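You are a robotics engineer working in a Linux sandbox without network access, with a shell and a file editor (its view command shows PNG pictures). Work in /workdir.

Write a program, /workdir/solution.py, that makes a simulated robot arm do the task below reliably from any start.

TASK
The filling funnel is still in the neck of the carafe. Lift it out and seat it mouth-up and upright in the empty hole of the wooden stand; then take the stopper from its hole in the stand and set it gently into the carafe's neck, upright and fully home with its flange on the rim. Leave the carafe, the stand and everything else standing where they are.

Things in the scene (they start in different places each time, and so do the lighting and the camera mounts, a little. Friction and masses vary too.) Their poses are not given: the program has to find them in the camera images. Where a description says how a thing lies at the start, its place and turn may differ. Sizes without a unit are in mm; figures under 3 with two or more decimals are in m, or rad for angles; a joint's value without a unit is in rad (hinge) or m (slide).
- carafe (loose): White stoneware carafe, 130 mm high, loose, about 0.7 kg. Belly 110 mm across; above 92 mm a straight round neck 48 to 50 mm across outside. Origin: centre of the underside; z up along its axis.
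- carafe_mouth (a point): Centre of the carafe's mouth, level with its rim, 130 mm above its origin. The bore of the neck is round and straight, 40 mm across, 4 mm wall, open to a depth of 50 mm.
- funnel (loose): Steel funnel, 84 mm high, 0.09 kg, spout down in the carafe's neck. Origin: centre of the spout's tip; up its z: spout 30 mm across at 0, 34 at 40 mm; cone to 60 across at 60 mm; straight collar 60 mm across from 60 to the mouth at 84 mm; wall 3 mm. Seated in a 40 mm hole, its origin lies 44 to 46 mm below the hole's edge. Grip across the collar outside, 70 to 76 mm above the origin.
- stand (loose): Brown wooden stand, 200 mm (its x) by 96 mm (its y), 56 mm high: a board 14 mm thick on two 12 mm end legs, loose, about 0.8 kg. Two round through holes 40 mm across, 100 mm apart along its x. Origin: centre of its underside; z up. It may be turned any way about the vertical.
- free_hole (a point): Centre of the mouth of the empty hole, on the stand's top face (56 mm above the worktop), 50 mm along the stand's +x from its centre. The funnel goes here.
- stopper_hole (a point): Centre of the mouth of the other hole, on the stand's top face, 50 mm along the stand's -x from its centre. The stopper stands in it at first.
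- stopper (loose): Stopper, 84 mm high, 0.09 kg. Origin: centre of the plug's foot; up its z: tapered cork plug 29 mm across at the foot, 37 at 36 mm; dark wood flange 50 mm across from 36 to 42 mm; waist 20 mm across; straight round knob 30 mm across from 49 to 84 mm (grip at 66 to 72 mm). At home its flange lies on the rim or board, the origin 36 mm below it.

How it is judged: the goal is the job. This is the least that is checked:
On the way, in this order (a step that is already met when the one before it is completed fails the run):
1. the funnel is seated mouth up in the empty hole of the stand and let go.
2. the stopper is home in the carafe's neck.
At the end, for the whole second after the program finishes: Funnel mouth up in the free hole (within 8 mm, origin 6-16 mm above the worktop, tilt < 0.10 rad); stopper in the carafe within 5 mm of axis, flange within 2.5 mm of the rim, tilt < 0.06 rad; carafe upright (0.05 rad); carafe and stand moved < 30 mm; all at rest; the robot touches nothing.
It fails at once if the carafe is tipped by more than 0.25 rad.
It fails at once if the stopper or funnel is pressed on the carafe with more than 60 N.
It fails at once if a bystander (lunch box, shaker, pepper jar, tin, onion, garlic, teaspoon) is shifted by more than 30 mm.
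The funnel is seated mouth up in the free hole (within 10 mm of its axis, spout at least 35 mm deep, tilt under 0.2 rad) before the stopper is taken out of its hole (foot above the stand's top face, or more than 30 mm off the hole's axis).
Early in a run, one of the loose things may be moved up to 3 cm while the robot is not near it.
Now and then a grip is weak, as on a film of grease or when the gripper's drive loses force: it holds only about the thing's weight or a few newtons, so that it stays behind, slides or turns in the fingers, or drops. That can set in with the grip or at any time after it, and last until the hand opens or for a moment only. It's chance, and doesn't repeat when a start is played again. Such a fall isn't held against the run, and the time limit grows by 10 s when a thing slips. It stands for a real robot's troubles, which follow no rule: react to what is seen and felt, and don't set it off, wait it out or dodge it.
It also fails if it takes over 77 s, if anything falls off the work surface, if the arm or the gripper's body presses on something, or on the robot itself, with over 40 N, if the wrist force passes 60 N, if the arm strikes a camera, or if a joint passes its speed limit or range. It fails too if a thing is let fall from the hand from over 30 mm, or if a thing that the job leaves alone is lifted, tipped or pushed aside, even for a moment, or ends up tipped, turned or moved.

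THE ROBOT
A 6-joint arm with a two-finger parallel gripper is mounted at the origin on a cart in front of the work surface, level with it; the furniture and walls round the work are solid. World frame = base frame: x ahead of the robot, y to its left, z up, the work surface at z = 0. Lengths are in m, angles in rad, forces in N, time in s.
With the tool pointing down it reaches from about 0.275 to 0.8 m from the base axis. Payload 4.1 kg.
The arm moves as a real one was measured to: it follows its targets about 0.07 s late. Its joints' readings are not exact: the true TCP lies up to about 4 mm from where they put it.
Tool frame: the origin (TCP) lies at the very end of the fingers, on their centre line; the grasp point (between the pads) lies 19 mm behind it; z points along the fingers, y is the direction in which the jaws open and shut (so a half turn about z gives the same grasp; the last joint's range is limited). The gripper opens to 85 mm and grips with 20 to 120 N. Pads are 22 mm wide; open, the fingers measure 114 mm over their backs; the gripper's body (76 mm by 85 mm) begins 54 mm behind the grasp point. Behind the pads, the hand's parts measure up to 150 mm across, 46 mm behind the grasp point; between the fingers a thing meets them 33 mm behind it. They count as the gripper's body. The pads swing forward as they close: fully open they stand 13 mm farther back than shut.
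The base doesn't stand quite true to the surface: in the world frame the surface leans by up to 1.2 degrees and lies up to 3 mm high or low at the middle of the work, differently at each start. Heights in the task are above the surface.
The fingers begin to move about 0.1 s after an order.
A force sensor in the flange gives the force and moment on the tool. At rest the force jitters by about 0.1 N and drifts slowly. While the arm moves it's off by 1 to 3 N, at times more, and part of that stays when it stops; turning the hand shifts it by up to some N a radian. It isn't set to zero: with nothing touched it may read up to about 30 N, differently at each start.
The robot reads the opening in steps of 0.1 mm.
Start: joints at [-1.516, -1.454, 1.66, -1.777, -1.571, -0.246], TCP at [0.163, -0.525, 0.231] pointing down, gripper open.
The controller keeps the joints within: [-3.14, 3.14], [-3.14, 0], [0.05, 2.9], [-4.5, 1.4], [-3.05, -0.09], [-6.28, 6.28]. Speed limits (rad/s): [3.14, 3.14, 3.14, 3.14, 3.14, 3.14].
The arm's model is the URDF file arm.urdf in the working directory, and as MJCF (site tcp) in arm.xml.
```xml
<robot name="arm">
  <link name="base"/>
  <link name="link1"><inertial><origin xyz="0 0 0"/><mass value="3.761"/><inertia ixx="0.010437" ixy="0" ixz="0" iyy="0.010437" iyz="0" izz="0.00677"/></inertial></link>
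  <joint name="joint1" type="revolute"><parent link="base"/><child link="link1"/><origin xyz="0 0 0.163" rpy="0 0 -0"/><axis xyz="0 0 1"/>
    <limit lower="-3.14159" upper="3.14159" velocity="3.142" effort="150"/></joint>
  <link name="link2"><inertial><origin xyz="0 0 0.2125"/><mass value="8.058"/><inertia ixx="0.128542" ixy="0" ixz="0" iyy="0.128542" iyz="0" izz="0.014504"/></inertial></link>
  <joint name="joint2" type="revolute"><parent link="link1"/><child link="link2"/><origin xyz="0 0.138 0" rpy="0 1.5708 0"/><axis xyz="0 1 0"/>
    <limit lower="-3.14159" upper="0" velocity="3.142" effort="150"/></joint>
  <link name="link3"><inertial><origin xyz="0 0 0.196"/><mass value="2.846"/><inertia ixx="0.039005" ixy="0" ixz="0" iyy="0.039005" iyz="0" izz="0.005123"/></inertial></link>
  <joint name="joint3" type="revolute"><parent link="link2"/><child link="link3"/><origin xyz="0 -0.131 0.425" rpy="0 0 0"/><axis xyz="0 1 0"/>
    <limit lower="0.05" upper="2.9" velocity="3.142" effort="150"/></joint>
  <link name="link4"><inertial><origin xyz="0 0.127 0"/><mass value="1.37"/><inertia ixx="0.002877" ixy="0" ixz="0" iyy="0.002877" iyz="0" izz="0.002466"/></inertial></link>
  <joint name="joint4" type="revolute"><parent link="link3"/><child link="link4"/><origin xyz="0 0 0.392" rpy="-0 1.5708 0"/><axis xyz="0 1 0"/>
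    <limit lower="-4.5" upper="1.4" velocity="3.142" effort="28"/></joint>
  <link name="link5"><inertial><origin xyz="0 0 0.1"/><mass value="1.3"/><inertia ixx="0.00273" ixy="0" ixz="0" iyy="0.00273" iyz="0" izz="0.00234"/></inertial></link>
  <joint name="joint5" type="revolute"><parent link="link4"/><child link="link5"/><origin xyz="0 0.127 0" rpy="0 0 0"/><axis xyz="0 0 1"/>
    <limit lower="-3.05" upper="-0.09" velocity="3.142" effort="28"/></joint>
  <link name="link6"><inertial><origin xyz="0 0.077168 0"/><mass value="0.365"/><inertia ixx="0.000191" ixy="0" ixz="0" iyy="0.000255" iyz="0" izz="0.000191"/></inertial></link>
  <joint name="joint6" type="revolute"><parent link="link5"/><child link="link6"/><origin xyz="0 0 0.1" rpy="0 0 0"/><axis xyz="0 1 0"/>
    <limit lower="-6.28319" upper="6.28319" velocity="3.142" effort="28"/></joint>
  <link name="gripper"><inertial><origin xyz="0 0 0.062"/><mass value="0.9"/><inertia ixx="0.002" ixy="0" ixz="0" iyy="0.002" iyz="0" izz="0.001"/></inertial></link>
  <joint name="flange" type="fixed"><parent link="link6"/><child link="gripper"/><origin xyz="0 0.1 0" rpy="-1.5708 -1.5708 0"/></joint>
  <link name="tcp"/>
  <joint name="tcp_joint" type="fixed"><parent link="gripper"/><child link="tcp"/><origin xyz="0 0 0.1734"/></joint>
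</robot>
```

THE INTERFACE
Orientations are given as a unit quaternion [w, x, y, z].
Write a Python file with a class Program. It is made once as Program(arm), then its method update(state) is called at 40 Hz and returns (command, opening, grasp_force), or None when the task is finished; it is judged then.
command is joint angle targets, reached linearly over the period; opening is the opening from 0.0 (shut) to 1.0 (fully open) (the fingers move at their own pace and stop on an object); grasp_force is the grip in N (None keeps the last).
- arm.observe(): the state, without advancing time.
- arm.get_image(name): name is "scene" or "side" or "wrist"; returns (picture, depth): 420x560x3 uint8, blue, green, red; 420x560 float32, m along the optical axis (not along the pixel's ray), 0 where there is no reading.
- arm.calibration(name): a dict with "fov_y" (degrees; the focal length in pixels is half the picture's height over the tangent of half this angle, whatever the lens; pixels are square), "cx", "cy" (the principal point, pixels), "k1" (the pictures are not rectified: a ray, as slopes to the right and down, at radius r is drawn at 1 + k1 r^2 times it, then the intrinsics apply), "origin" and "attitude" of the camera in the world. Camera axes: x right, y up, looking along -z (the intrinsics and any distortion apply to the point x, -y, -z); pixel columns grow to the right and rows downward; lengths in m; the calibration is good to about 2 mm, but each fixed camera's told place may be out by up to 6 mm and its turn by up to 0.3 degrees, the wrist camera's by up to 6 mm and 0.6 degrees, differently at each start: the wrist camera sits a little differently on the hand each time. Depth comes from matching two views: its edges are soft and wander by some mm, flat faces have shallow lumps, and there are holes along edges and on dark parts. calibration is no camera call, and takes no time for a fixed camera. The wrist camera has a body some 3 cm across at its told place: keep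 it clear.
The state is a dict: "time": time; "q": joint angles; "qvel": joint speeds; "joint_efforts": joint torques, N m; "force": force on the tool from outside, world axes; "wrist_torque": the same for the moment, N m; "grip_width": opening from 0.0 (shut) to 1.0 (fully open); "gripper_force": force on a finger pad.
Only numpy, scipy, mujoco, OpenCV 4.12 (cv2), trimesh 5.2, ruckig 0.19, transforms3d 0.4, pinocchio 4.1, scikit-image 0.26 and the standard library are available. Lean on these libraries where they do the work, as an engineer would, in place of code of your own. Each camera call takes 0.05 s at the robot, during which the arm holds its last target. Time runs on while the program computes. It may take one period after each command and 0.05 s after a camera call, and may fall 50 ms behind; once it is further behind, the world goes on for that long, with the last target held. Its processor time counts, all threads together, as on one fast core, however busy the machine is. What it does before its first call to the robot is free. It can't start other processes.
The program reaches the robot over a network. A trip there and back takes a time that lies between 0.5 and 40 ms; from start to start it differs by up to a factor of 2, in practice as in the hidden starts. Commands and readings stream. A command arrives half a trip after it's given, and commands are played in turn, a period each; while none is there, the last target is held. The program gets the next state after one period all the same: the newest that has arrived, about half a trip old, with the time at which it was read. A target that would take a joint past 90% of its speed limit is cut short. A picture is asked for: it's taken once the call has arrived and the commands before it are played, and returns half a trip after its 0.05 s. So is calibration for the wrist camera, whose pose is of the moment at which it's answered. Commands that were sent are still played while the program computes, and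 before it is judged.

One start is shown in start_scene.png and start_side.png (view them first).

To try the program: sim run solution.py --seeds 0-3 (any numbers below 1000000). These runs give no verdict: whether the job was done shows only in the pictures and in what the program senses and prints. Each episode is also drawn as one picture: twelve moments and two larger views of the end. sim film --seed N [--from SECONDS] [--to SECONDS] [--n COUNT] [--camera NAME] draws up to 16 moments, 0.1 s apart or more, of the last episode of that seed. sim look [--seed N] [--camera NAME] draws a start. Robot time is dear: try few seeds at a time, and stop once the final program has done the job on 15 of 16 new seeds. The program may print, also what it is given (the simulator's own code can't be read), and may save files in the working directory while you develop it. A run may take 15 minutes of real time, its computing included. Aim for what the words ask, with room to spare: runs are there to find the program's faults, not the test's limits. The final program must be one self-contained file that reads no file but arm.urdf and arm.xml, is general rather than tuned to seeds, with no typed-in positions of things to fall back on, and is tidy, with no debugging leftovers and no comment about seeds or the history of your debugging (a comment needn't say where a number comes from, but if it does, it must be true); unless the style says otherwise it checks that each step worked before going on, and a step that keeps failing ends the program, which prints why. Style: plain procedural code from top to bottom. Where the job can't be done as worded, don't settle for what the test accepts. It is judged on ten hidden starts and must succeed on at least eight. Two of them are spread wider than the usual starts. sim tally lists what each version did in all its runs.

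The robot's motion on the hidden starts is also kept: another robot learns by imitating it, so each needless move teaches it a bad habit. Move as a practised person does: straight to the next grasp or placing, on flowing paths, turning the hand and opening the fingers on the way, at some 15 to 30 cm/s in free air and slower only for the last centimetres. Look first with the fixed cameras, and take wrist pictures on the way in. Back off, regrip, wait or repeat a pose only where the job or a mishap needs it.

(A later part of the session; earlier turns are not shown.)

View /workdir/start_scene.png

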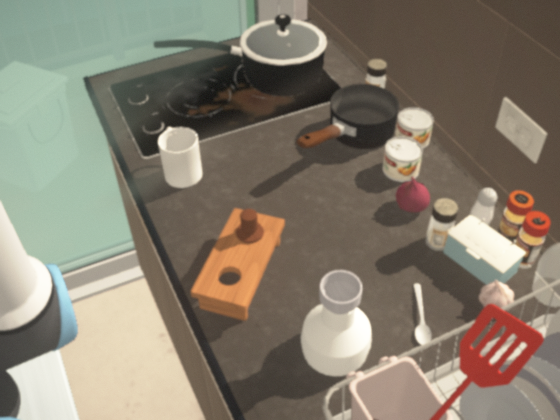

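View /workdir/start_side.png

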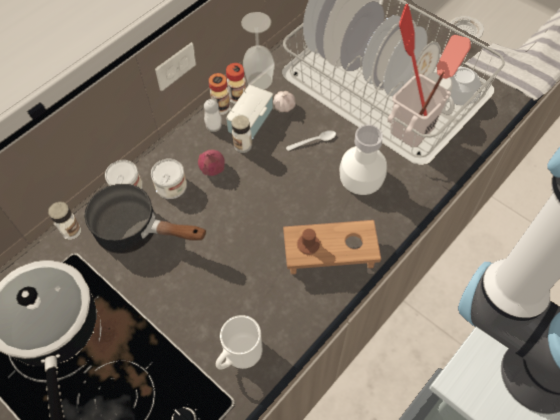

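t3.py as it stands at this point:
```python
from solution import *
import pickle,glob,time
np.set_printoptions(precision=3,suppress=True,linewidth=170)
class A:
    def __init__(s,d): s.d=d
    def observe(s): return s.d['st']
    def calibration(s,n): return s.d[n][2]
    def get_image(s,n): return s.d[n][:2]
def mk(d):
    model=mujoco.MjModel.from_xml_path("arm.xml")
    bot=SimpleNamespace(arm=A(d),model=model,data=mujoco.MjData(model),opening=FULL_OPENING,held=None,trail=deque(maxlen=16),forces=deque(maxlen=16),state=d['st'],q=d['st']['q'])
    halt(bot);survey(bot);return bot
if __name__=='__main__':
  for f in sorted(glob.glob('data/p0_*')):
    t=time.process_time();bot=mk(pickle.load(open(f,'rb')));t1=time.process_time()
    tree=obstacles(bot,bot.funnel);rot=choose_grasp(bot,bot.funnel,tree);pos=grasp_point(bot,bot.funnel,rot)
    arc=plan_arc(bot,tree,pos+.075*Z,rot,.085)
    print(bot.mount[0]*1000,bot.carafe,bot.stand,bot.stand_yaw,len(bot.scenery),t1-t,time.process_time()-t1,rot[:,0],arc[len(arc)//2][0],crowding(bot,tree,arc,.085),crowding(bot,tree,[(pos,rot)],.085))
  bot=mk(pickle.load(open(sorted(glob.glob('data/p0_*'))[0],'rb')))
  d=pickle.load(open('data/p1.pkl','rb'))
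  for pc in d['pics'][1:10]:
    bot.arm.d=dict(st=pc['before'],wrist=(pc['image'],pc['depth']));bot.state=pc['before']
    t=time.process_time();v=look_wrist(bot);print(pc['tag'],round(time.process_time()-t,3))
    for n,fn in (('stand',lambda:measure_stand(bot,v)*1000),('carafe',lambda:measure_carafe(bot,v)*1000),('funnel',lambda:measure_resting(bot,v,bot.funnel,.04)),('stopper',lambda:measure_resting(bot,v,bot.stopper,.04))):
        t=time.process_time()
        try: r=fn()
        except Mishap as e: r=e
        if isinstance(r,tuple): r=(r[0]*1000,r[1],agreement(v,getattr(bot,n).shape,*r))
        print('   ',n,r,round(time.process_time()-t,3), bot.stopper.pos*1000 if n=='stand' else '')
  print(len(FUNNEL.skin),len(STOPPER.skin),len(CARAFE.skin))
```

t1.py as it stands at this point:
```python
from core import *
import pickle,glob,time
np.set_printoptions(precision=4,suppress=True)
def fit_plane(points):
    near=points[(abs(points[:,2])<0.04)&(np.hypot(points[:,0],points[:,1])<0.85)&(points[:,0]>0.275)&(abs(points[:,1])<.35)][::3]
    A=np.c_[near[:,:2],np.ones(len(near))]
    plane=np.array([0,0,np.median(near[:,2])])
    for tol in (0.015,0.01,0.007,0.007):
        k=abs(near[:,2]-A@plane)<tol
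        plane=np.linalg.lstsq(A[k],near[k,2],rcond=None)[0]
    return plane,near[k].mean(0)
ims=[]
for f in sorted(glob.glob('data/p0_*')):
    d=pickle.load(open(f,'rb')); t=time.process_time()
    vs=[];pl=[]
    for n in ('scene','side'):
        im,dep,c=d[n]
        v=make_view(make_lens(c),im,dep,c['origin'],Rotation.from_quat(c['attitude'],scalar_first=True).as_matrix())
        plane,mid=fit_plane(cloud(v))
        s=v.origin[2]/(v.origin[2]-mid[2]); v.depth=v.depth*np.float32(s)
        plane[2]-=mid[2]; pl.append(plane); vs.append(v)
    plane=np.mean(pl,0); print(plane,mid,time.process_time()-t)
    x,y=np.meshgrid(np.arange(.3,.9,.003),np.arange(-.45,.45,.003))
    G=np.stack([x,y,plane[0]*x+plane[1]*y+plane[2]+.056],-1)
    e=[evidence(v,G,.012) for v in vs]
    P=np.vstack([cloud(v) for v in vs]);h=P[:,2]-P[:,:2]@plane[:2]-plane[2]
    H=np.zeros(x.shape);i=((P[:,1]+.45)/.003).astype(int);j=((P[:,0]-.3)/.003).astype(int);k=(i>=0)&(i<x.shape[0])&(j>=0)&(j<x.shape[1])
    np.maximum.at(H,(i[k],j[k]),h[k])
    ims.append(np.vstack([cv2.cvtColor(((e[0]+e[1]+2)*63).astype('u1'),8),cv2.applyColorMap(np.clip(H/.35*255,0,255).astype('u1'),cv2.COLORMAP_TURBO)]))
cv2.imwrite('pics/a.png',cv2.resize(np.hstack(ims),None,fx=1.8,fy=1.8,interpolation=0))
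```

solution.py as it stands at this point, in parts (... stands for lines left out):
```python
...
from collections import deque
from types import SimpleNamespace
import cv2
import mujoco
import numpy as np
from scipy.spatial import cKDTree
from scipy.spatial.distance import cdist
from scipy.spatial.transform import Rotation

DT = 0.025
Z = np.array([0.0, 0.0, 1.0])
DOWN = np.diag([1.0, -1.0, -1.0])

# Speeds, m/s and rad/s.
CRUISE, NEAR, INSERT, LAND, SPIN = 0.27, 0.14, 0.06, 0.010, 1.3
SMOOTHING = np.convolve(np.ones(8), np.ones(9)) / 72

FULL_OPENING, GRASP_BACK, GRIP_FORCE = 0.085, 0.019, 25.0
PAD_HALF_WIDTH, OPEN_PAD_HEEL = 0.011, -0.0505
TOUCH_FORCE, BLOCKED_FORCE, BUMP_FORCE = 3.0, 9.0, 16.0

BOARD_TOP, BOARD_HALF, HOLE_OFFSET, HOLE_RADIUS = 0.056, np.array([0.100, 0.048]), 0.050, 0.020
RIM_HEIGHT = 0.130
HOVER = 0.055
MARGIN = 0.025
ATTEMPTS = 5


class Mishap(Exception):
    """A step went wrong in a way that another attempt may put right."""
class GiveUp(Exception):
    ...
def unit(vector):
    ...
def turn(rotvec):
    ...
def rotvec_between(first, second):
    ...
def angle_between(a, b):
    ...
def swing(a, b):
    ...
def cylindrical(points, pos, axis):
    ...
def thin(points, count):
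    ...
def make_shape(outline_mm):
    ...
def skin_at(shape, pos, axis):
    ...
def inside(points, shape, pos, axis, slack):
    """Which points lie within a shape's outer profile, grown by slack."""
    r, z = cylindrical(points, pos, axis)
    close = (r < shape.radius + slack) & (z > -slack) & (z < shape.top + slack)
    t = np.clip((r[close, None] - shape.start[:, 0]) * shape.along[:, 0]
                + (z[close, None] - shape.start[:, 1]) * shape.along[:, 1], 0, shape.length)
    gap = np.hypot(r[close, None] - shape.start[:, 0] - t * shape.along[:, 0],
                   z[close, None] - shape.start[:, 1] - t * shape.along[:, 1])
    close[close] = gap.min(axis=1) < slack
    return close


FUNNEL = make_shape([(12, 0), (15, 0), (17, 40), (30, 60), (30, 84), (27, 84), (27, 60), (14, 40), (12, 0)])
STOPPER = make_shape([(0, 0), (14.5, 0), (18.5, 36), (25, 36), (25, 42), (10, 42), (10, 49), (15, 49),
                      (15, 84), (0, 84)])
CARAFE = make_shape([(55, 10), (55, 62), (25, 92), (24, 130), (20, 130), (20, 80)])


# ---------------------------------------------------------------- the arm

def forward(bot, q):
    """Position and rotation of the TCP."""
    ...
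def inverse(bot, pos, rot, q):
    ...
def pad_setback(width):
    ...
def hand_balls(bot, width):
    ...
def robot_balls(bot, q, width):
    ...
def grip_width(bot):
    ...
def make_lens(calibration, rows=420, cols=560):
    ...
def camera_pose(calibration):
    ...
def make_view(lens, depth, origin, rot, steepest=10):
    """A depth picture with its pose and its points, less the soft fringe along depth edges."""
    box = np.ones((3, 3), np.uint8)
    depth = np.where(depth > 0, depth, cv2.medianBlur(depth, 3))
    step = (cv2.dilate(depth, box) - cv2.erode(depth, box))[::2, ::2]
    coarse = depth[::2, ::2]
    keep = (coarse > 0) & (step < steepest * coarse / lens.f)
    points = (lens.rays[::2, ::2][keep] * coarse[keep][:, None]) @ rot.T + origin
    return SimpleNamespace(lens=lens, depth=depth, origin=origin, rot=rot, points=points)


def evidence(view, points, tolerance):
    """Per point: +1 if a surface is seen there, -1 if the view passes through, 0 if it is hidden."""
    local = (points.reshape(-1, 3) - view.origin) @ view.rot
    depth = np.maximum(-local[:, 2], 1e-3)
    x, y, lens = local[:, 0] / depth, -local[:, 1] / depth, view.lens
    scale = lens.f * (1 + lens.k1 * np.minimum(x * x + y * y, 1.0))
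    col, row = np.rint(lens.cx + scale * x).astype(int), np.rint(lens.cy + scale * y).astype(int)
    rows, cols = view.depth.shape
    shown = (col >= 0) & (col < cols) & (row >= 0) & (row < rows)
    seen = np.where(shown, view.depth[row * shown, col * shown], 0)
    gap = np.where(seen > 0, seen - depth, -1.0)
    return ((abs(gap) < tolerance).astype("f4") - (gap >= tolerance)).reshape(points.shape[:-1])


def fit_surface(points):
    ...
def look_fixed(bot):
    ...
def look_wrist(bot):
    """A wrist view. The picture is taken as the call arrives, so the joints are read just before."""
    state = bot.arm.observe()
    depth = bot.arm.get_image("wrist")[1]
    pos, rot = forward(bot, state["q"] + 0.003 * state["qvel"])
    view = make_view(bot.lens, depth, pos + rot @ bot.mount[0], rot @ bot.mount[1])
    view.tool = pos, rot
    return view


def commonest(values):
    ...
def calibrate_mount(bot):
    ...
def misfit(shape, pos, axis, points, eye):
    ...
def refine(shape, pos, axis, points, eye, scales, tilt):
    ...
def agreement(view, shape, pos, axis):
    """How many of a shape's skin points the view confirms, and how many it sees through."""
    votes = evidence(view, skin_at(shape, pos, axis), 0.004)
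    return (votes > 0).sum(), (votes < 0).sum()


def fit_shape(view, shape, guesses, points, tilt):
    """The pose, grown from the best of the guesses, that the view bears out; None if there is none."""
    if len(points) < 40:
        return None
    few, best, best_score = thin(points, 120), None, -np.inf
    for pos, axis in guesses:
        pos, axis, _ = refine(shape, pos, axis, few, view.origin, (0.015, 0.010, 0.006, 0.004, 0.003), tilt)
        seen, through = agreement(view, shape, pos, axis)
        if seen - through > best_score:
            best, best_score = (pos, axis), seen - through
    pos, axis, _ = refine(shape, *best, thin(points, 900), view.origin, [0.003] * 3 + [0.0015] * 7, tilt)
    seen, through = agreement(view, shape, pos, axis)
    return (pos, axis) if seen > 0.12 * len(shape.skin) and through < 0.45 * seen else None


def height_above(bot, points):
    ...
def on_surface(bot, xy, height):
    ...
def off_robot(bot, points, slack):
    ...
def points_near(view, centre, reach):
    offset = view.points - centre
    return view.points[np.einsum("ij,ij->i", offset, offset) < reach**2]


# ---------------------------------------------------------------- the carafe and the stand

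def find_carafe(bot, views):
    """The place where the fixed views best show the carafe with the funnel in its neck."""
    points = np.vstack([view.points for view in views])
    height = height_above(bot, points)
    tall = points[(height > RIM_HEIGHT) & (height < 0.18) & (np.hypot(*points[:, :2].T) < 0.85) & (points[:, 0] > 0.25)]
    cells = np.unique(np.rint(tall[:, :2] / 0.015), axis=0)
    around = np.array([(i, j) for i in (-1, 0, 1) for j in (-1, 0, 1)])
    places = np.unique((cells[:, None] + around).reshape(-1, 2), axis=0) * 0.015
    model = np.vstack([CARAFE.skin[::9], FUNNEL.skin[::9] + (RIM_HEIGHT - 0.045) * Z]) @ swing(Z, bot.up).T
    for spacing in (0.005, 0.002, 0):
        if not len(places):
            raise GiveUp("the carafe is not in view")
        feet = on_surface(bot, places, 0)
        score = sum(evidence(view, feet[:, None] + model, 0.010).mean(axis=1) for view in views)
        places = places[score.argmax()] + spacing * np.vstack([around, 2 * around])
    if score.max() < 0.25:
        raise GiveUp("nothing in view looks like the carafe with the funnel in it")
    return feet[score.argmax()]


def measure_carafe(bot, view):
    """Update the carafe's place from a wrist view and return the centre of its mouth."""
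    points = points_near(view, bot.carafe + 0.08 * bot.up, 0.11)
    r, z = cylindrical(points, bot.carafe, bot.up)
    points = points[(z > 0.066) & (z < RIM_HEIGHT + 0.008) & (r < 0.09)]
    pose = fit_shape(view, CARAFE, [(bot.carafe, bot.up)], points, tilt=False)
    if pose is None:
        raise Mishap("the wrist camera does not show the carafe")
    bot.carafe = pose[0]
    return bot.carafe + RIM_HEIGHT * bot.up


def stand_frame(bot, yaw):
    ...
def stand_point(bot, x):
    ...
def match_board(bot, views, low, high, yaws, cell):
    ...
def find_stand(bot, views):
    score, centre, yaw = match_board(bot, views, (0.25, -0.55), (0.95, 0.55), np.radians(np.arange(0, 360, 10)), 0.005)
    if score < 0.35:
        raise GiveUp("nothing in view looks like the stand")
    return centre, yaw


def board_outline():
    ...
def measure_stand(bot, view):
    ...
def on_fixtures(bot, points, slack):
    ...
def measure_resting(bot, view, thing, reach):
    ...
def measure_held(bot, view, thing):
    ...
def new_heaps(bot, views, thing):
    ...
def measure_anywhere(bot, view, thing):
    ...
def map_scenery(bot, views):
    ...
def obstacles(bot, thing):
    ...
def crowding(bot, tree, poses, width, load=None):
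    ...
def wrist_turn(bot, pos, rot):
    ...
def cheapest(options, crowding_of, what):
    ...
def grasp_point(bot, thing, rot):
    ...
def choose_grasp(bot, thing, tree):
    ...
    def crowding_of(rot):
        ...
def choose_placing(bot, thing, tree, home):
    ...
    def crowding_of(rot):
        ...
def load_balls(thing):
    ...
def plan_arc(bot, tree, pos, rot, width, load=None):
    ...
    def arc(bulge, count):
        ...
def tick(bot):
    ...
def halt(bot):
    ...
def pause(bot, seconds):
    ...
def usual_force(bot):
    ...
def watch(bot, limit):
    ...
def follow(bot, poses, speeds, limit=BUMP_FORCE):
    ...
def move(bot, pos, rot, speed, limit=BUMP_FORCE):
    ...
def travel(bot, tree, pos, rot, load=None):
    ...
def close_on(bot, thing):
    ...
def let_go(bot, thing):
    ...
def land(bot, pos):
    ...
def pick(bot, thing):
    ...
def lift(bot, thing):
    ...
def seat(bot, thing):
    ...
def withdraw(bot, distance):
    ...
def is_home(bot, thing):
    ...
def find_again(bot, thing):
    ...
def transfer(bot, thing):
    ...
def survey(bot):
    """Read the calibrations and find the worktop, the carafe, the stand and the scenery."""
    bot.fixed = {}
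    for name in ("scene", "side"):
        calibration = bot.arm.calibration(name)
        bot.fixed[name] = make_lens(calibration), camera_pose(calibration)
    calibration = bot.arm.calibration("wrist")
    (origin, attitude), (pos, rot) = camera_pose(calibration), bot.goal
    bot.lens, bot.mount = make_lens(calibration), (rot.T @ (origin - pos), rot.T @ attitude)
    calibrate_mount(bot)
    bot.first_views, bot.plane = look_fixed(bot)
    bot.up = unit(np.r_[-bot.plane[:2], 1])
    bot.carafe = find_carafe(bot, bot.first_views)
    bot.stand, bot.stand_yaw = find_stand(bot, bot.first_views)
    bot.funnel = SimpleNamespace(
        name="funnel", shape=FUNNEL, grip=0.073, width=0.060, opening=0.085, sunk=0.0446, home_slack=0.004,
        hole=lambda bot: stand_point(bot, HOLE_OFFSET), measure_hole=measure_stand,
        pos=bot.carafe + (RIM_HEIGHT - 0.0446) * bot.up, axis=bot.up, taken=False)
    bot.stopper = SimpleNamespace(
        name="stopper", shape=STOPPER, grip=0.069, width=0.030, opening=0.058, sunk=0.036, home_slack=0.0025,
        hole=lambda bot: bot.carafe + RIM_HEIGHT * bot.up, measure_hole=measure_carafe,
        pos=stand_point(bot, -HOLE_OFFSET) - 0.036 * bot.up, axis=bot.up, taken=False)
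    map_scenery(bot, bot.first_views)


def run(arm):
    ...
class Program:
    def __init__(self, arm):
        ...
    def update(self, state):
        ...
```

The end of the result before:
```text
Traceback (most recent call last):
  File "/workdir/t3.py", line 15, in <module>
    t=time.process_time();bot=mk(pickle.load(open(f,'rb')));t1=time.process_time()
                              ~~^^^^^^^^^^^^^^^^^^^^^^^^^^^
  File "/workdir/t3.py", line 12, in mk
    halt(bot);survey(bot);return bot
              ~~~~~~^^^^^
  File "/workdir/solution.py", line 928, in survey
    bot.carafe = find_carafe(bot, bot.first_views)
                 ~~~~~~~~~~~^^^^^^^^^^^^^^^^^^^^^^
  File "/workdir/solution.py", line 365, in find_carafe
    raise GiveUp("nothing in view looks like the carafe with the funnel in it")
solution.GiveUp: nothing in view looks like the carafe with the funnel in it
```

```bash
cd /workdir; wc solution.py; cat > t4.py <<'E'
import solution
from t3 import *
def fc(bot,views):
    x,y=np.meshgrid(np.arange(.35,.9,.006),np.arange(-.45,.45,.006))
    feet=on_surface(bot,np.stack([x,y],-1).reshape(-1,2),0)
    model = np.vstack([CARAFE.skin[::9], FUNNEL.skin[::9] + (RIM_HEIGHT - 0.045) * Z])
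    E=[evidence(v,feet[:,None]+model,.01) for v in views]
    for nm,s in (('mean',sum(e.mean(1) for e in E)),('w',sum((e>0).mean(1)-.5*(e<0).mean(1) for e in E))):
        i=s.argmax();far=np.linalg.norm(feet-feet[i],axis=1)>.05;j=np.where(far,s,-9).argmax()
        print(nm,feet[i],s[i],feet[j],s[j],[((e[i]>0).mean().round(2),(e[i]<0).mean().round(2)) for e in E])
    return feet[i]
solution.find_carafe=fc
for f in sorted(glob.glob('data/p0_*')): mk(pickle.load(open(f,'rb')))
E
python t4.py
```

```text
  967  5865 44664 solution.py
mean [ 0.824 -0.45  -0.007] 0.18045112 [ 0.716 -0.402 -0.007] 0.17293233 [(np.float64(0.0), np.float64(0.0)), (np.float64(0.19), np.float64(0.01))]
w [0.494 0.162 0.001] 0.3684210526315789 [ 0.716 -0.378 -0.007] 0.2593984962406015 [(np.float64(0.23), np.float64(0.17)), (np.float64(0.35), np.float64(0.25))]
mean [ 0.578 -0.15  -0.005] 0.24812031 [ 0.71  -0.408 -0.01 ] 0.18045112 [(np.float64(0.36), np.float64(0.22)), (np.float64(0.32), np.float64(0.21))]
w [ 0.578 -0.15  -0.005] 0.46240601503759393 [ 0.71  -0.408 -0.01 ] 0.21052631578947367 [(np.float64(0.36), np.float64(0.22)), (np.float64(0.32), np.float64(0.21))]
mean [ 0.62  -0.174 -0.004] 0.42857143 [ 0.68  -0.39  -0.008] 0.21052632 [(np.float64(0.32), np.float64(0.1)), (np.float64(0.32), np.float64(0.12))]
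w [ 0.62  -0.174 -0.004] 0.5375939849624061 [ 0.68  -0.39  -0.008] 0.30451127819548873 [(np.float64(0.32), np.float64(0.1)), (np.float64(0.32), np.float64(0.12))]
mean [ 0.68   0.126 -0.001] 0.2781955 [ 0.716 -0.408 -0.003] 0.16541353 [(np.float64(0.29), np.float64(0.17)), (np.float64(0.27), np.float64(0.11))]
w [ 0.668  0.132 -0.001] 0.424812030075188 [ 0.824 -0.402 -0.005] 0.22556390977443608 [(np.float64(0.38), np.float64(0.19)), (np.float64(0.29), np.float64(0.32))]
mean [ 0.644 -0.144 -0.001] 0.37593985 [ 0.824 -0.39  -0.003] 0.15789473 [(np.float64(0.29), np.float64(0.13)), (np.float64(0.36), np.float64(0.15))]
w [ 0.644 -0.144 -0.001] 0.5150375939849624 [ 0.68  -0.372 -0.001] 0.24812030075187969 [(np.float64(0.29), np.float64(0.13)), (np.float64(0.36), np.float64(0.15))]
```

```bash
cd /workdir; python - <<'E'
s=open('solution.py').read()
a=s.index('def find_carafe');b=s.index('def measure_carafe')
s=s[:a]+'''def find_carafe(bot, views):
    """The place where the fixed views best show the carafe and the funnel, with free air round their neck."""
    points = np.vstack([view.points for view in views])
    height = height_above(bot, points)
    tall = points[(height > RIM_HEIGHT) & (height < 0.18) & (np.hypot(*points[:, :2].T) < 0.85) & (points[:, 0] > 0.25)]
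    if not len(tall):
        raise GiveUp("the carafe is not in view")
    cells = np.unique(np.rint(tall[:, :2] / 0.012), axis=0)
    around = np.array([(i, j) for i in (-1, 0, 1) for j in (-1, 0, 1)])
    feet = on_surface(bot, np.unique((cells[:, None] + around).reshape(-1, 2), axis=0) * 0.012, 0)
    seated = (RIM_HEIGHT - FUNNEL_SUNK) * bot.up
    skin = np.vstack([CARAFE.skin[::13], FUNNEL.skin[::13] + seated])
    air = np.array([(r * np.cos(a), r * np.sin(a), z) for a in np.arange(8) * np.pi / 4
                    for r, z in ((0.050, 0.115), (0.052, 0.150), (0.020, 0.195))])
    solid = np.any([evidence(view, feet[:, None] + skin, 0.012) > 0 for view in views], axis=0).mean(axis=1)
    free = np.any([evidence(view, feet[:, None] + air, 0.012) < 0 for view in views], axis=0).mean(axis=1)
    score = solid * free**2
    if score.max() < 0.3:
        raise GiveUp("nothing in view looks like the carafe with the funnel in it")
    foot = feet[score.argmax()]
    fits = [refine(CARAFE, foot, bot.up, points_near(view, foot + 0.06 * Z, 0.075), view.origin, [0.006] * 6, tilt=False)
            for view in views]
    return on_surface(bot, np.average([fit[0][:2] for fit in fits], axis=0, weights=[fit[2] + 1 for fit in fits]), 0)


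'''+s[b:]
s=s.replace("RIM_HEIGHT = 0.130\n","RIM_HEIGHT, FUNNEL_SUNK, STOPPER_SUNK = 0.130, 0.0446, 0.036\n")
s=s.replace("sunk=0.0446","sunk=FUNNEL_SUNK").replace("RIM_HEIGHT - 0.0446","RIM_HEIGHT - FUNNEL_SUNK").replace("sunk=0.036","sunk=STOPPER_SUNK").replace("- 0.036 * bot.up","- STOPPER_SUNK * bot.up")
open('solution.py','w').write(s)
open('sol_dbg.py','w').write(s.replace("    foot = feet[score.argmax()]\n","    foot = feet[score.argmax()];print('score',score.max(),score[np.linalg.norm(feet-foot,axis=1)>.05].max(),len(feet))\n").replace('    if score < 0.35','    print("stand",score)\n    if score < 0.35'))
E
sed 's/from solution/from sol_dbg/' t3.py > t3d.py; python t3d.py
```

```text
score 0.5591397849462365 0.33576015531660697 304
stand 0.57911396
[  79.951   12.016 -142.53 ] [0.493 0.16  0.001] [ 0.525 -0.09   0.053] 5.061454830783556 6849 0.21778455600000002 0.017112223999999898 [0.955 0.296 0.013] [ 0.334 -0.171  0.268] (np.float64(0.0), 0.025) (np.float64(0.0), 0.025)
score 0.6129032258064516 0.27105734767025086 290
stand 0.6759928
[  72.284   11.406 -145.439] [ 0.581 -0.146 -0.005] [0.63  0.075 0.056] 0.6981317007977318 6468 0.10369259200000003 0.012028569000000155 [ 0.975 -0.221 -0.004] [ 0.382 -0.328  0.254] (np.float64(0.0), 0.025) (np.float64(0.0), 0.025)
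score 0.46236559139784944 0.28009259259259256 312
stand 0.7256318
[  76.28    14.511 -140.875] [ 0.621 -0.171 -0.004] [0.545 0.3   0.06 ] 3.839724354387525 7024 0.09916006699999991 0.012692640000000033 [ 0.975 -0.221  0.005] [ 0.403 -0.341  0.255] (np.float64(0.0), 0.025) (np.float64(0.0), 0.025)
score 0.5431414277180407 0.2799059139784946 292
stand 0.7036199
[  76.306   10.985 -138.365] [ 0.674  0.132 -0.001] [ 0.525 -0.135  0.055] 1.3962634015954636 6298 0.10027275600000007 0.015995431999999976 [ 0.955  0.296 -0.009] [ 0.428 -0.186  0.272] (np.float64(0.0), 0.025) (np.float64(0.0), 0.025)
score 0.5161290322580645 0.2863836618876942 298
stand 0.6772152
[  76.027   10.275 -140.769] [ 0.643 -0.147 -0.001] [0.605 0.245 0.055] 0.3490658503988659 6451 0.09805438600000005 0.011838188999999888 [ 0.975 -0.221 -0.011] [ 0.415 -0.327  0.259] (np.float64(0.0), 0.025) (np.float64(0.0), 0.025)
score 0.5591397849462365 0.33576015531660697 304
stand 0.57911396
fast 0.003
    stand [ 542.401 -148.191   55.941] 0.014 [514.092 -51.729  21.448]
    carafe the wrist camera does not show the carafe 0.006 
    funnel (array([492.329, 149.655,  89.169]), array([-0.008, -0.018,  1.   ]), (np.int64(145), np.int64(46))) 0.013 
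    stopper (array([513.943, -54.076,  20.838]), array([-0.008, -0.018,  1.   ]), (np.int64(58), np.int64(19))) 0.011 
mid 0.003
    stand [ 542.243 -147.805   56.004] 0.012 [514.207 -51.262  21.515]
    carafe the wrist camera does not show the carafe 0.006 
    funnel (array([492.529, 149.508,  89.033]), array([-0.008, -0.018,  1.   ]), (np.int64(147), np.int64(60))) 0.012 
    stopper (array([513.696, -52.735,  21.096]), array([-0.008, -0.018,  1.   ]), (np.int64(64), np.int64(21))) 0.011 
down 0.002
    stand [ 542.263 -148.823   56.427] 0.012 [514.245 -52.275  21.938]
    carafe the wrist camera does not show the carafe 0.006 
    funnel (array([492.211, 149.042,  89.533]), array([-0.008, -0.018,  1.   ]), (np.int64(159), np.int64(52))) 0.012 
    stopper (array([514.24 , -53.398,  21.526]), array([-0.008, -0.018,  1.   ]), (np.int64(73), np.int64(17))) 0.011 
still 0.003
    stand [ 543.186 -147.717   55.706] 0.012 [515.041 -51.207  21.216]
    carafe the wrist camera does not show the carafe 0.005 
    funnel (array([492.819, 149.501,  88.514]), array([-0.008, -0.018,  1.   ]), (np.int64(163), np.int64(41))) 0.014 
    stopper (array([514.811, -52.64 ,  21.052]), array([-0.008, -0.018,  1.   ]), (np.int64(52), np.int64(3))) 0.011 
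still2 0.002
    stand [ 541.792 -147.914   55.798] 0.012 [514.807 -51.067  21.322]
    carafe the wrist camera does not show the carafe 0.005 
    funnel (array([492.786, 149.442,  88.492]), array([-0.008, -0.018,  1.   ]), (np.int64(158), np.int64(41))) 0.014 
    stopper (array([514.276, -52.644,  21.13 ]), array([-0.008, -0.018,  1.   ]), (np.int64(56), np.int64(2))) 0.01 
sfast 0.002
    stand [ 542.462 -150.03    55.771] 0.013 [514.424 -53.489  21.282]
    carafe the wrist camera does not show the carafe 0.005 
    funnel (array([492.344, 147.205,  89.093]), array([-0.008, -0.018,  1.   ]), (np.int64(116), np.int64(25))) 0.012 
    stopper (array([514.21 , -55.357,  20.654]), array([-0.008, -0.018,  1.   ]), (np.int64(62), np.int64(11))) 0.01 
smid 0.002
    stand [ 542.467 -150.718   55.099] 0.013 [514.459 -54.167  20.611]
    carafe the wrist camera does not show the carafe 0.006 
    funnel None 0.001 
    stopper (array([513.316, -53.65 ,  19.895]), array([-0.008, -0.018,  1.   ]), (np.int64(59), np.int64(21))) 0.011 
sdown 0.002
    stand [ 542.097 -151.094   54.606] 0.013 [514.219 -54.505  20.119]
    carafe the wrist camera does not show the carafe 0.001 
    funnel None 0.001 
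    stopper (array([512.964, -54.739,  19.439]), array([-0.008, -0.018,  1.   ]), (np.int64(59), np.int64(21))) 0.011 
sstill 0.002
    stand [ 542.165 -150.791   54.767] 0.013 [513.998 -54.287  20.276]
    carafe the wrist camera does not show the carafe 0.001 
    funnel None 0.001 
    stopper (array([513.199, -54.717,  19.67 ]), array([-0.008, -0.018,  1.   ]), (np.int64(61), np.int64(11))) 0.012 
467 235 729
```

```bash
cd /workdir; python - <<'E'
s=open('solution.py').read()
s=s.replace('''    """A wrist view. The picture is taken as the call arrives, so the joints are read just before."""
    state = bot.arm.observe()
    depth = bot.arm.get_image("wrist")[1]
    pos, rot = forward(bot, state["q"] + 0.003 * state["qvel"])
''','''    """A wrist view, posed at the moment it was taken, which is the start of the camera call."""
    before = bot.arm.observe()
    depth = bot.arm.get_image("wrist")[1]
    delay = np.clip(bot.arm.observe()["time"] - CAMERA_TIME - before["time"], 0, 0.06)
    pos, rot = forward(bot, before["q"] + delay * before["qvel"])
''').replace("DT = 0.025\n","DT, CAMERA_TIME = 0.025, 0.05\n")
s=s.replace('''    return SimpleNamespace(lens=lens, depth=depth, origin=origin, rot=rot, points=points)


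def evidence(view, points, tolerance):
    """Per point: +1 if a surface is seen there, -1 if the view passes through, 0 if it is hidden."""
''','''    nearest = cv2.erode(depth, box, iterations=3)
    return SimpleNamespace(lens=lens, depth=depth, nearest=nearest, origin=origin, rot=rot, points=points)


def evidence(view, points, tolerance, lenient=False):
    """Per point: +1 if a surface is seen there, -1 if the view passes through, 0 if it is hidden.

    If lenient, the view only passes through where it also does so a few pixels all round.
    """
''')
s=s.replace('''    seen = np.where(shown, view.depth[row * shown, col * shown], 0)
    gap = np.where(seen > 0, seen - depth, -1.0)
    return ((abs(gap) < tolerance).astype("f4") - (gap >= tolerance)).reshape(points.shape[:-1])
''','''    pixel = row * shown, col * shown
    seen = shown & (abs(view.depth[pixel] - depth) < tolerance)
    through = shown & ((view.nearest if lenient else view.depth)[pixel] >= depth + tolerance)
    return (seen.astype("f4") - through).reshape(points.shape[:-1])
''').replace("np.maximum(-local[:, 2], 1e-3)","np.maximum(-local[:, 2], 0.02)").replace("skin_at(shape, pos, axis), 0.004)","skin_at(shape, pos, axis), 0.004, lenient=True)").replace("through < 0.45 * seen","through < 0.25 * seen")
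open('solution.py','w').write(s)
E
cat > t5.py <<'E'
from t3 import *
d0=pickle.load(open(sorted(glob.glob('data/p0_*'))[0],'rb'));bot=mk(d0)
d=pickle.load(open('data/p1.pkl','rb'))
plot=np.full((900,900,3),255,'u1')
for i,col in ((1,(255,0,0)),(4,(0,0,0)),(6,(0,150,0))):
    pc=d['pics'][i];bot.arm.d=dict(st=pc['before'],wrist=(pc['image'],pc['depth']));bot.state=pc['before']
    v=look_wrist(bot);pos,ax=measure_resting(bot,v,bot.funnel,.04);print(agreement(v,FUNNEL,pos,ax),agreement(v,STOPPER,*measure_resting(bot,v,bot.stopper,.04)))
    c=pos-.0854*bot.up;r,z=cylindrical(v.points,c,bot.up);k=r<.08
    plot[(880-z[k]*5000).astype(int).clip(0,899),(r[k]*5000).astype(int)]=col
for v in bot.first_views:
    r,z=cylindrical(v.points,bot.carafe,bot.up);k=r<.08
    plot[(880-z[k]*5000).astype(int).clip(0,899),450+(r[k]*5000).astype(int)]=0
for o in (0,450):
  for st,al,l in zip(CARAFE.start,CARAFE.along,CARAFE.length):
    e=st+al*l;cv2.line(plot,(int(o+st[0]*5000),int(880-st[1]*5000)),(int(o+e[0]*5000),int(880-e[1]*5000)),(0,0,255))
plot[30::50]=np.minimum(plot[30::50],200);plot[:,::50]=np.minimum(plot[:,::50],200)
cv2.imwrite('pics/a.png',plot)
E
python t5.py
```

View /workdir/pics/a.png

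```text
(np.int64(147), np.int64(1)) (np.int64(59), np.int64(1))
(np.int64(163), np.int64(0)) (np.int64(50), np.int64(0))
(np.int64(116), np.int64(0)) (np.int64(62), np.int64(0))
```

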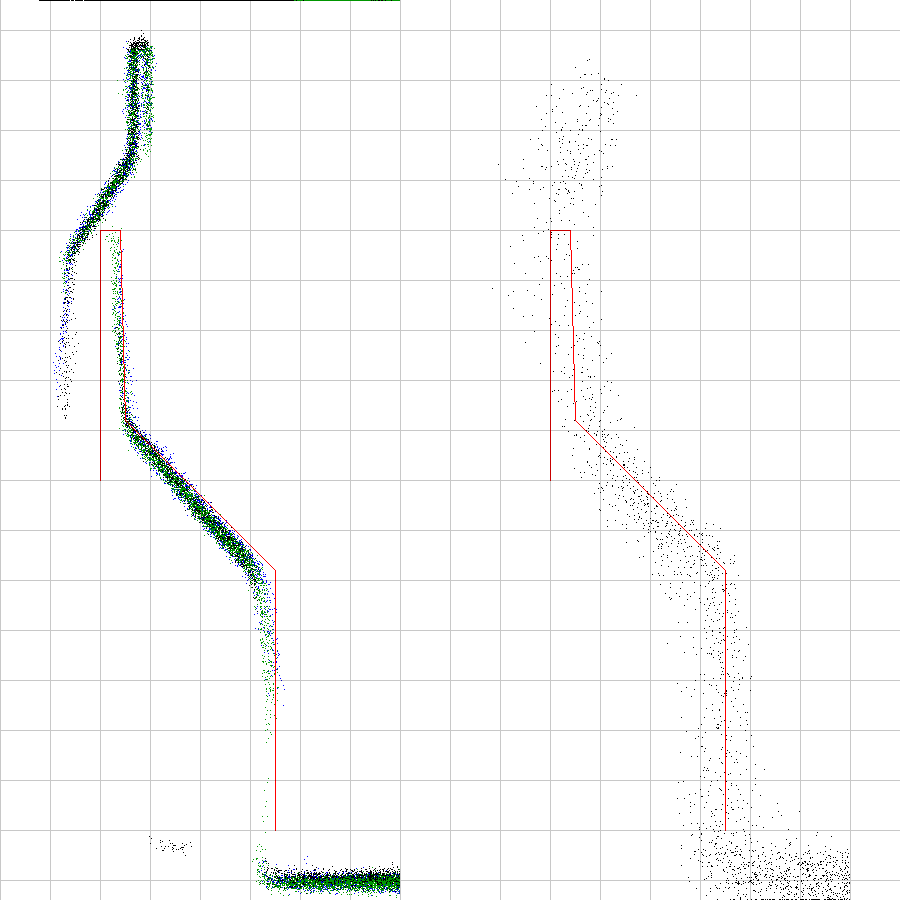

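```bash
cd /workdir; sed -i 's/(55, 10), (55, 62), (25, 92)/(55, 10), (55, 59), (25, 91)/' solution.py
cat > show.py <<'E'
import pickle,sys,glob,numpy as np,cv2
from solution import *
np.set_printoptions(precision=1,suppress=True,linewidth=200)
def fmt(x):
    if isinstance(x,(tuple,list)): return '('+' '.join(fmt(y) for y in x)+')'
    if isinstance(x,np.ndarray): return str(x[:,[0,2]].T.ravel()*100) if x.ndim==2 else str(x*1000)
    if isinstance(x,float): return f'{x*1000:.1f}'
    return str(x)
def load(tag): return pickle.load(open(sorted(glob.glob(f'data/r_*{tag}.pkl'))[-1],'rb'))
model=mujoco.MjModel.from_xml_path("arm.xml");B=SimpleNamespace(model=model,data=mujoco.MjData(model))
def plot(L,fn):
    t=np.array([s['time'] for s,_ in L['log']]);P=np.array([forward(B,s['q'])[0] for s,_ in L['log']])
    v=np.r_[0,np.linalg.norm(np.diff(P,axis=0),axis=1)/np.maximum(np.diff(t),1e-3)]
    F=np.array([s['force'] for s,_ in L['log']]);F=F-np.median(F,axis=0)
    W=1800;im=np.full((1000,W,3),255,'u1');X=t/t[-1]*(W-1)
    def ln(y,o,s,c): cv2.polylines(im,[np.c_[X,o-y*s].astype('i4')],False,c)
    for k in range(int(t[-1])+1): x=int(k/t[-1]*(W-1));im[:,x]=220;cv2.putText(im,str(k),(x,12),0,.4,(0,0,0))
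    for y in (250,183,117,50,500,700,650,750,600,800,990):im[y]=210
    ln(v,250,667,(0,0,0));ln(P[:,2],500,800,(255,0,0))
    for i,c in enumerate([(0,0,255),(0,160,0),(255,0,0)]):ln(F[:,i],700,10,c)
    ln(np.array([s['grip_width'] for s,_ in L['log']]),990,170,(0,0,0));ln(np.array([s['gripper_force'] for s,_ in L['log']]),990,4,(0,0,255))
    for p in L['pics']: x=int(p['st']['time']/t[-1]*(W-1));im[250:270,x]=(0,0,255)
    cv2.imwrite(fn,im)
if __name__=='__main__':
    L=load(sys.argv[1] if len(sys.argv)>1 else '')
    for t,n,r,c,k in L['calls']: print(f'{t:6.2f} p{k-1} {n} {fmt(r) if r is not None or c else ""} {f"cpu {c*1000:.0f}" if c else ""}')
    plot(L,'pics/plot.png')
    ims=[p['image'] for p in L['pics'][3:] if p['name']=='wrist']
    while len(ims)%4: ims.append(ims[0]*0)
    if ims: cv2.imwrite('pics/w.png',cv2.resize(np.vstack([np.hstack(ims[i:i+4]) for i in range(0,len(ims),4)]),None,fx=.8,fy=.8,interpolation=cv2.INTER_AREA))
E
cat solution.py dev_tail.py > dev.py; sim run dev.py --seeds 2-2; python show.py
```

View /workdir/pics/w.png

View /workdir/pics/plot.png

```text
seed 2: ran (16.93 s, 0.07 s of it while the program computed)
  peaks (forces smoothed over 0.04 s; joint_speed as a share of its limit): {'wrist_N': 4.82, 'joint_speed': 0.23}
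  printed:
    9.3 s: the funnel is home
    15.2 s: the stopper is home
    log 1799222198546
seed 2 drawn, picture: /workdir/pics/film_7_2.png
1 run
  0.00 p0 calibrate_mount [  79.9   12.1 -142.3] cpu 11
  0.00 p2 find_carafe [492.2 159.5   0.9] cpu 12
  0.00 p2 find_stand ([525.  -95.   52.7] 5061.5) cpu 60
  0.00 p2 survey None cpu 143
  0.00 p2 pick  
  0.00 p2 choose_grasp [  95.5   29.6    1.3    0.8    1.8 -100. ] cpu 4
  0.00 p2 plan_arc 268.9 cpu 12
  3.33 p3 measure_resting ([492.7 149.2  88.5] [ -8.2 -17.8 999.8]) cpu 15
  3.61 p4 measure_resting ([493.1 149.4  87.8] [ -8.2 -17.8 999.8]) cpu 14
  4.31 p4 close_on  
  4.68 p4 lift  
  5.18 p5 measure_held (0.5 ([-0.3  0.2 54.4] [   -0.     0. -1000.])) cpu 12
  5.18 p5 seat  
  5.18 p5 choose_placing [  97.5  -22.1    0.4    0.8    1.8 -100. ] cpu 4
  5.18 p5 plan_arc 216.5 cpu 6
  6.64 p6 measure_held (0.3 ([-0.4  0.3 54.1] [   -0.     0. -1000.])) cpu 8
  6.64 p6 measure_stand [ 541.7 -151.    54.5] cpu 16
  6.92 p7 measure_held (0.3 ([-0.3  0.2 54.4] [   -0.     0. -1000.])) cpu 8
  6.92 p7 measure_stand [ 541.6 -150.5   54.3] cpu 12
  8.07 p7 land  
  8.72 p7 let_go  
  8.92 p7 withdraw  
  9.32 p8 measure_resting ([ 542.  -149.7   11.9] [ -8.2 -17.8 999.8]) cpu 12
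  9.32 p8 pick  
  9.32 p8 choose_grasp [  99.9    3.9    0.9    0.8    1.8 -100. ] cpu 4
  9.32 p8 plan_arc 144.7 cpu 4
 10.03 p9 measure_resting ([513.2 -53.1  19.4] [ -8.2 -17.8 999.8]) cpu 12
 10.75 p9 close_on  
 11.15 p9 lift  
 11.60 p10 measure_held (0.7 ([ 0.1  0.1 50.6] [   -0.     0. -1000.])) cpu 8
 11.60 p10 seat  
 11.60 p10 choose_placing [  92.6   37.8    1.4    0.8    1.8 -100. ] 
 11.60 p10 plan_arc 238.0 cpu 4
 12.78 p11 measure_held (0.2 ([ 0.3 -0.  50.6] [   -0.     0. -1000.])) cpu 8
 12.78 p11 measure_carafe [492.1 147.3 133.1] cpu 4
 13.81 p11 land  
 14.61 p11 let_go  
 14.78 p11 withdraw  
 15.18 p12 measure_resting ([492.4 147.6  96. ] [ -8.2 -17.8 999.8]) cpu 12
```

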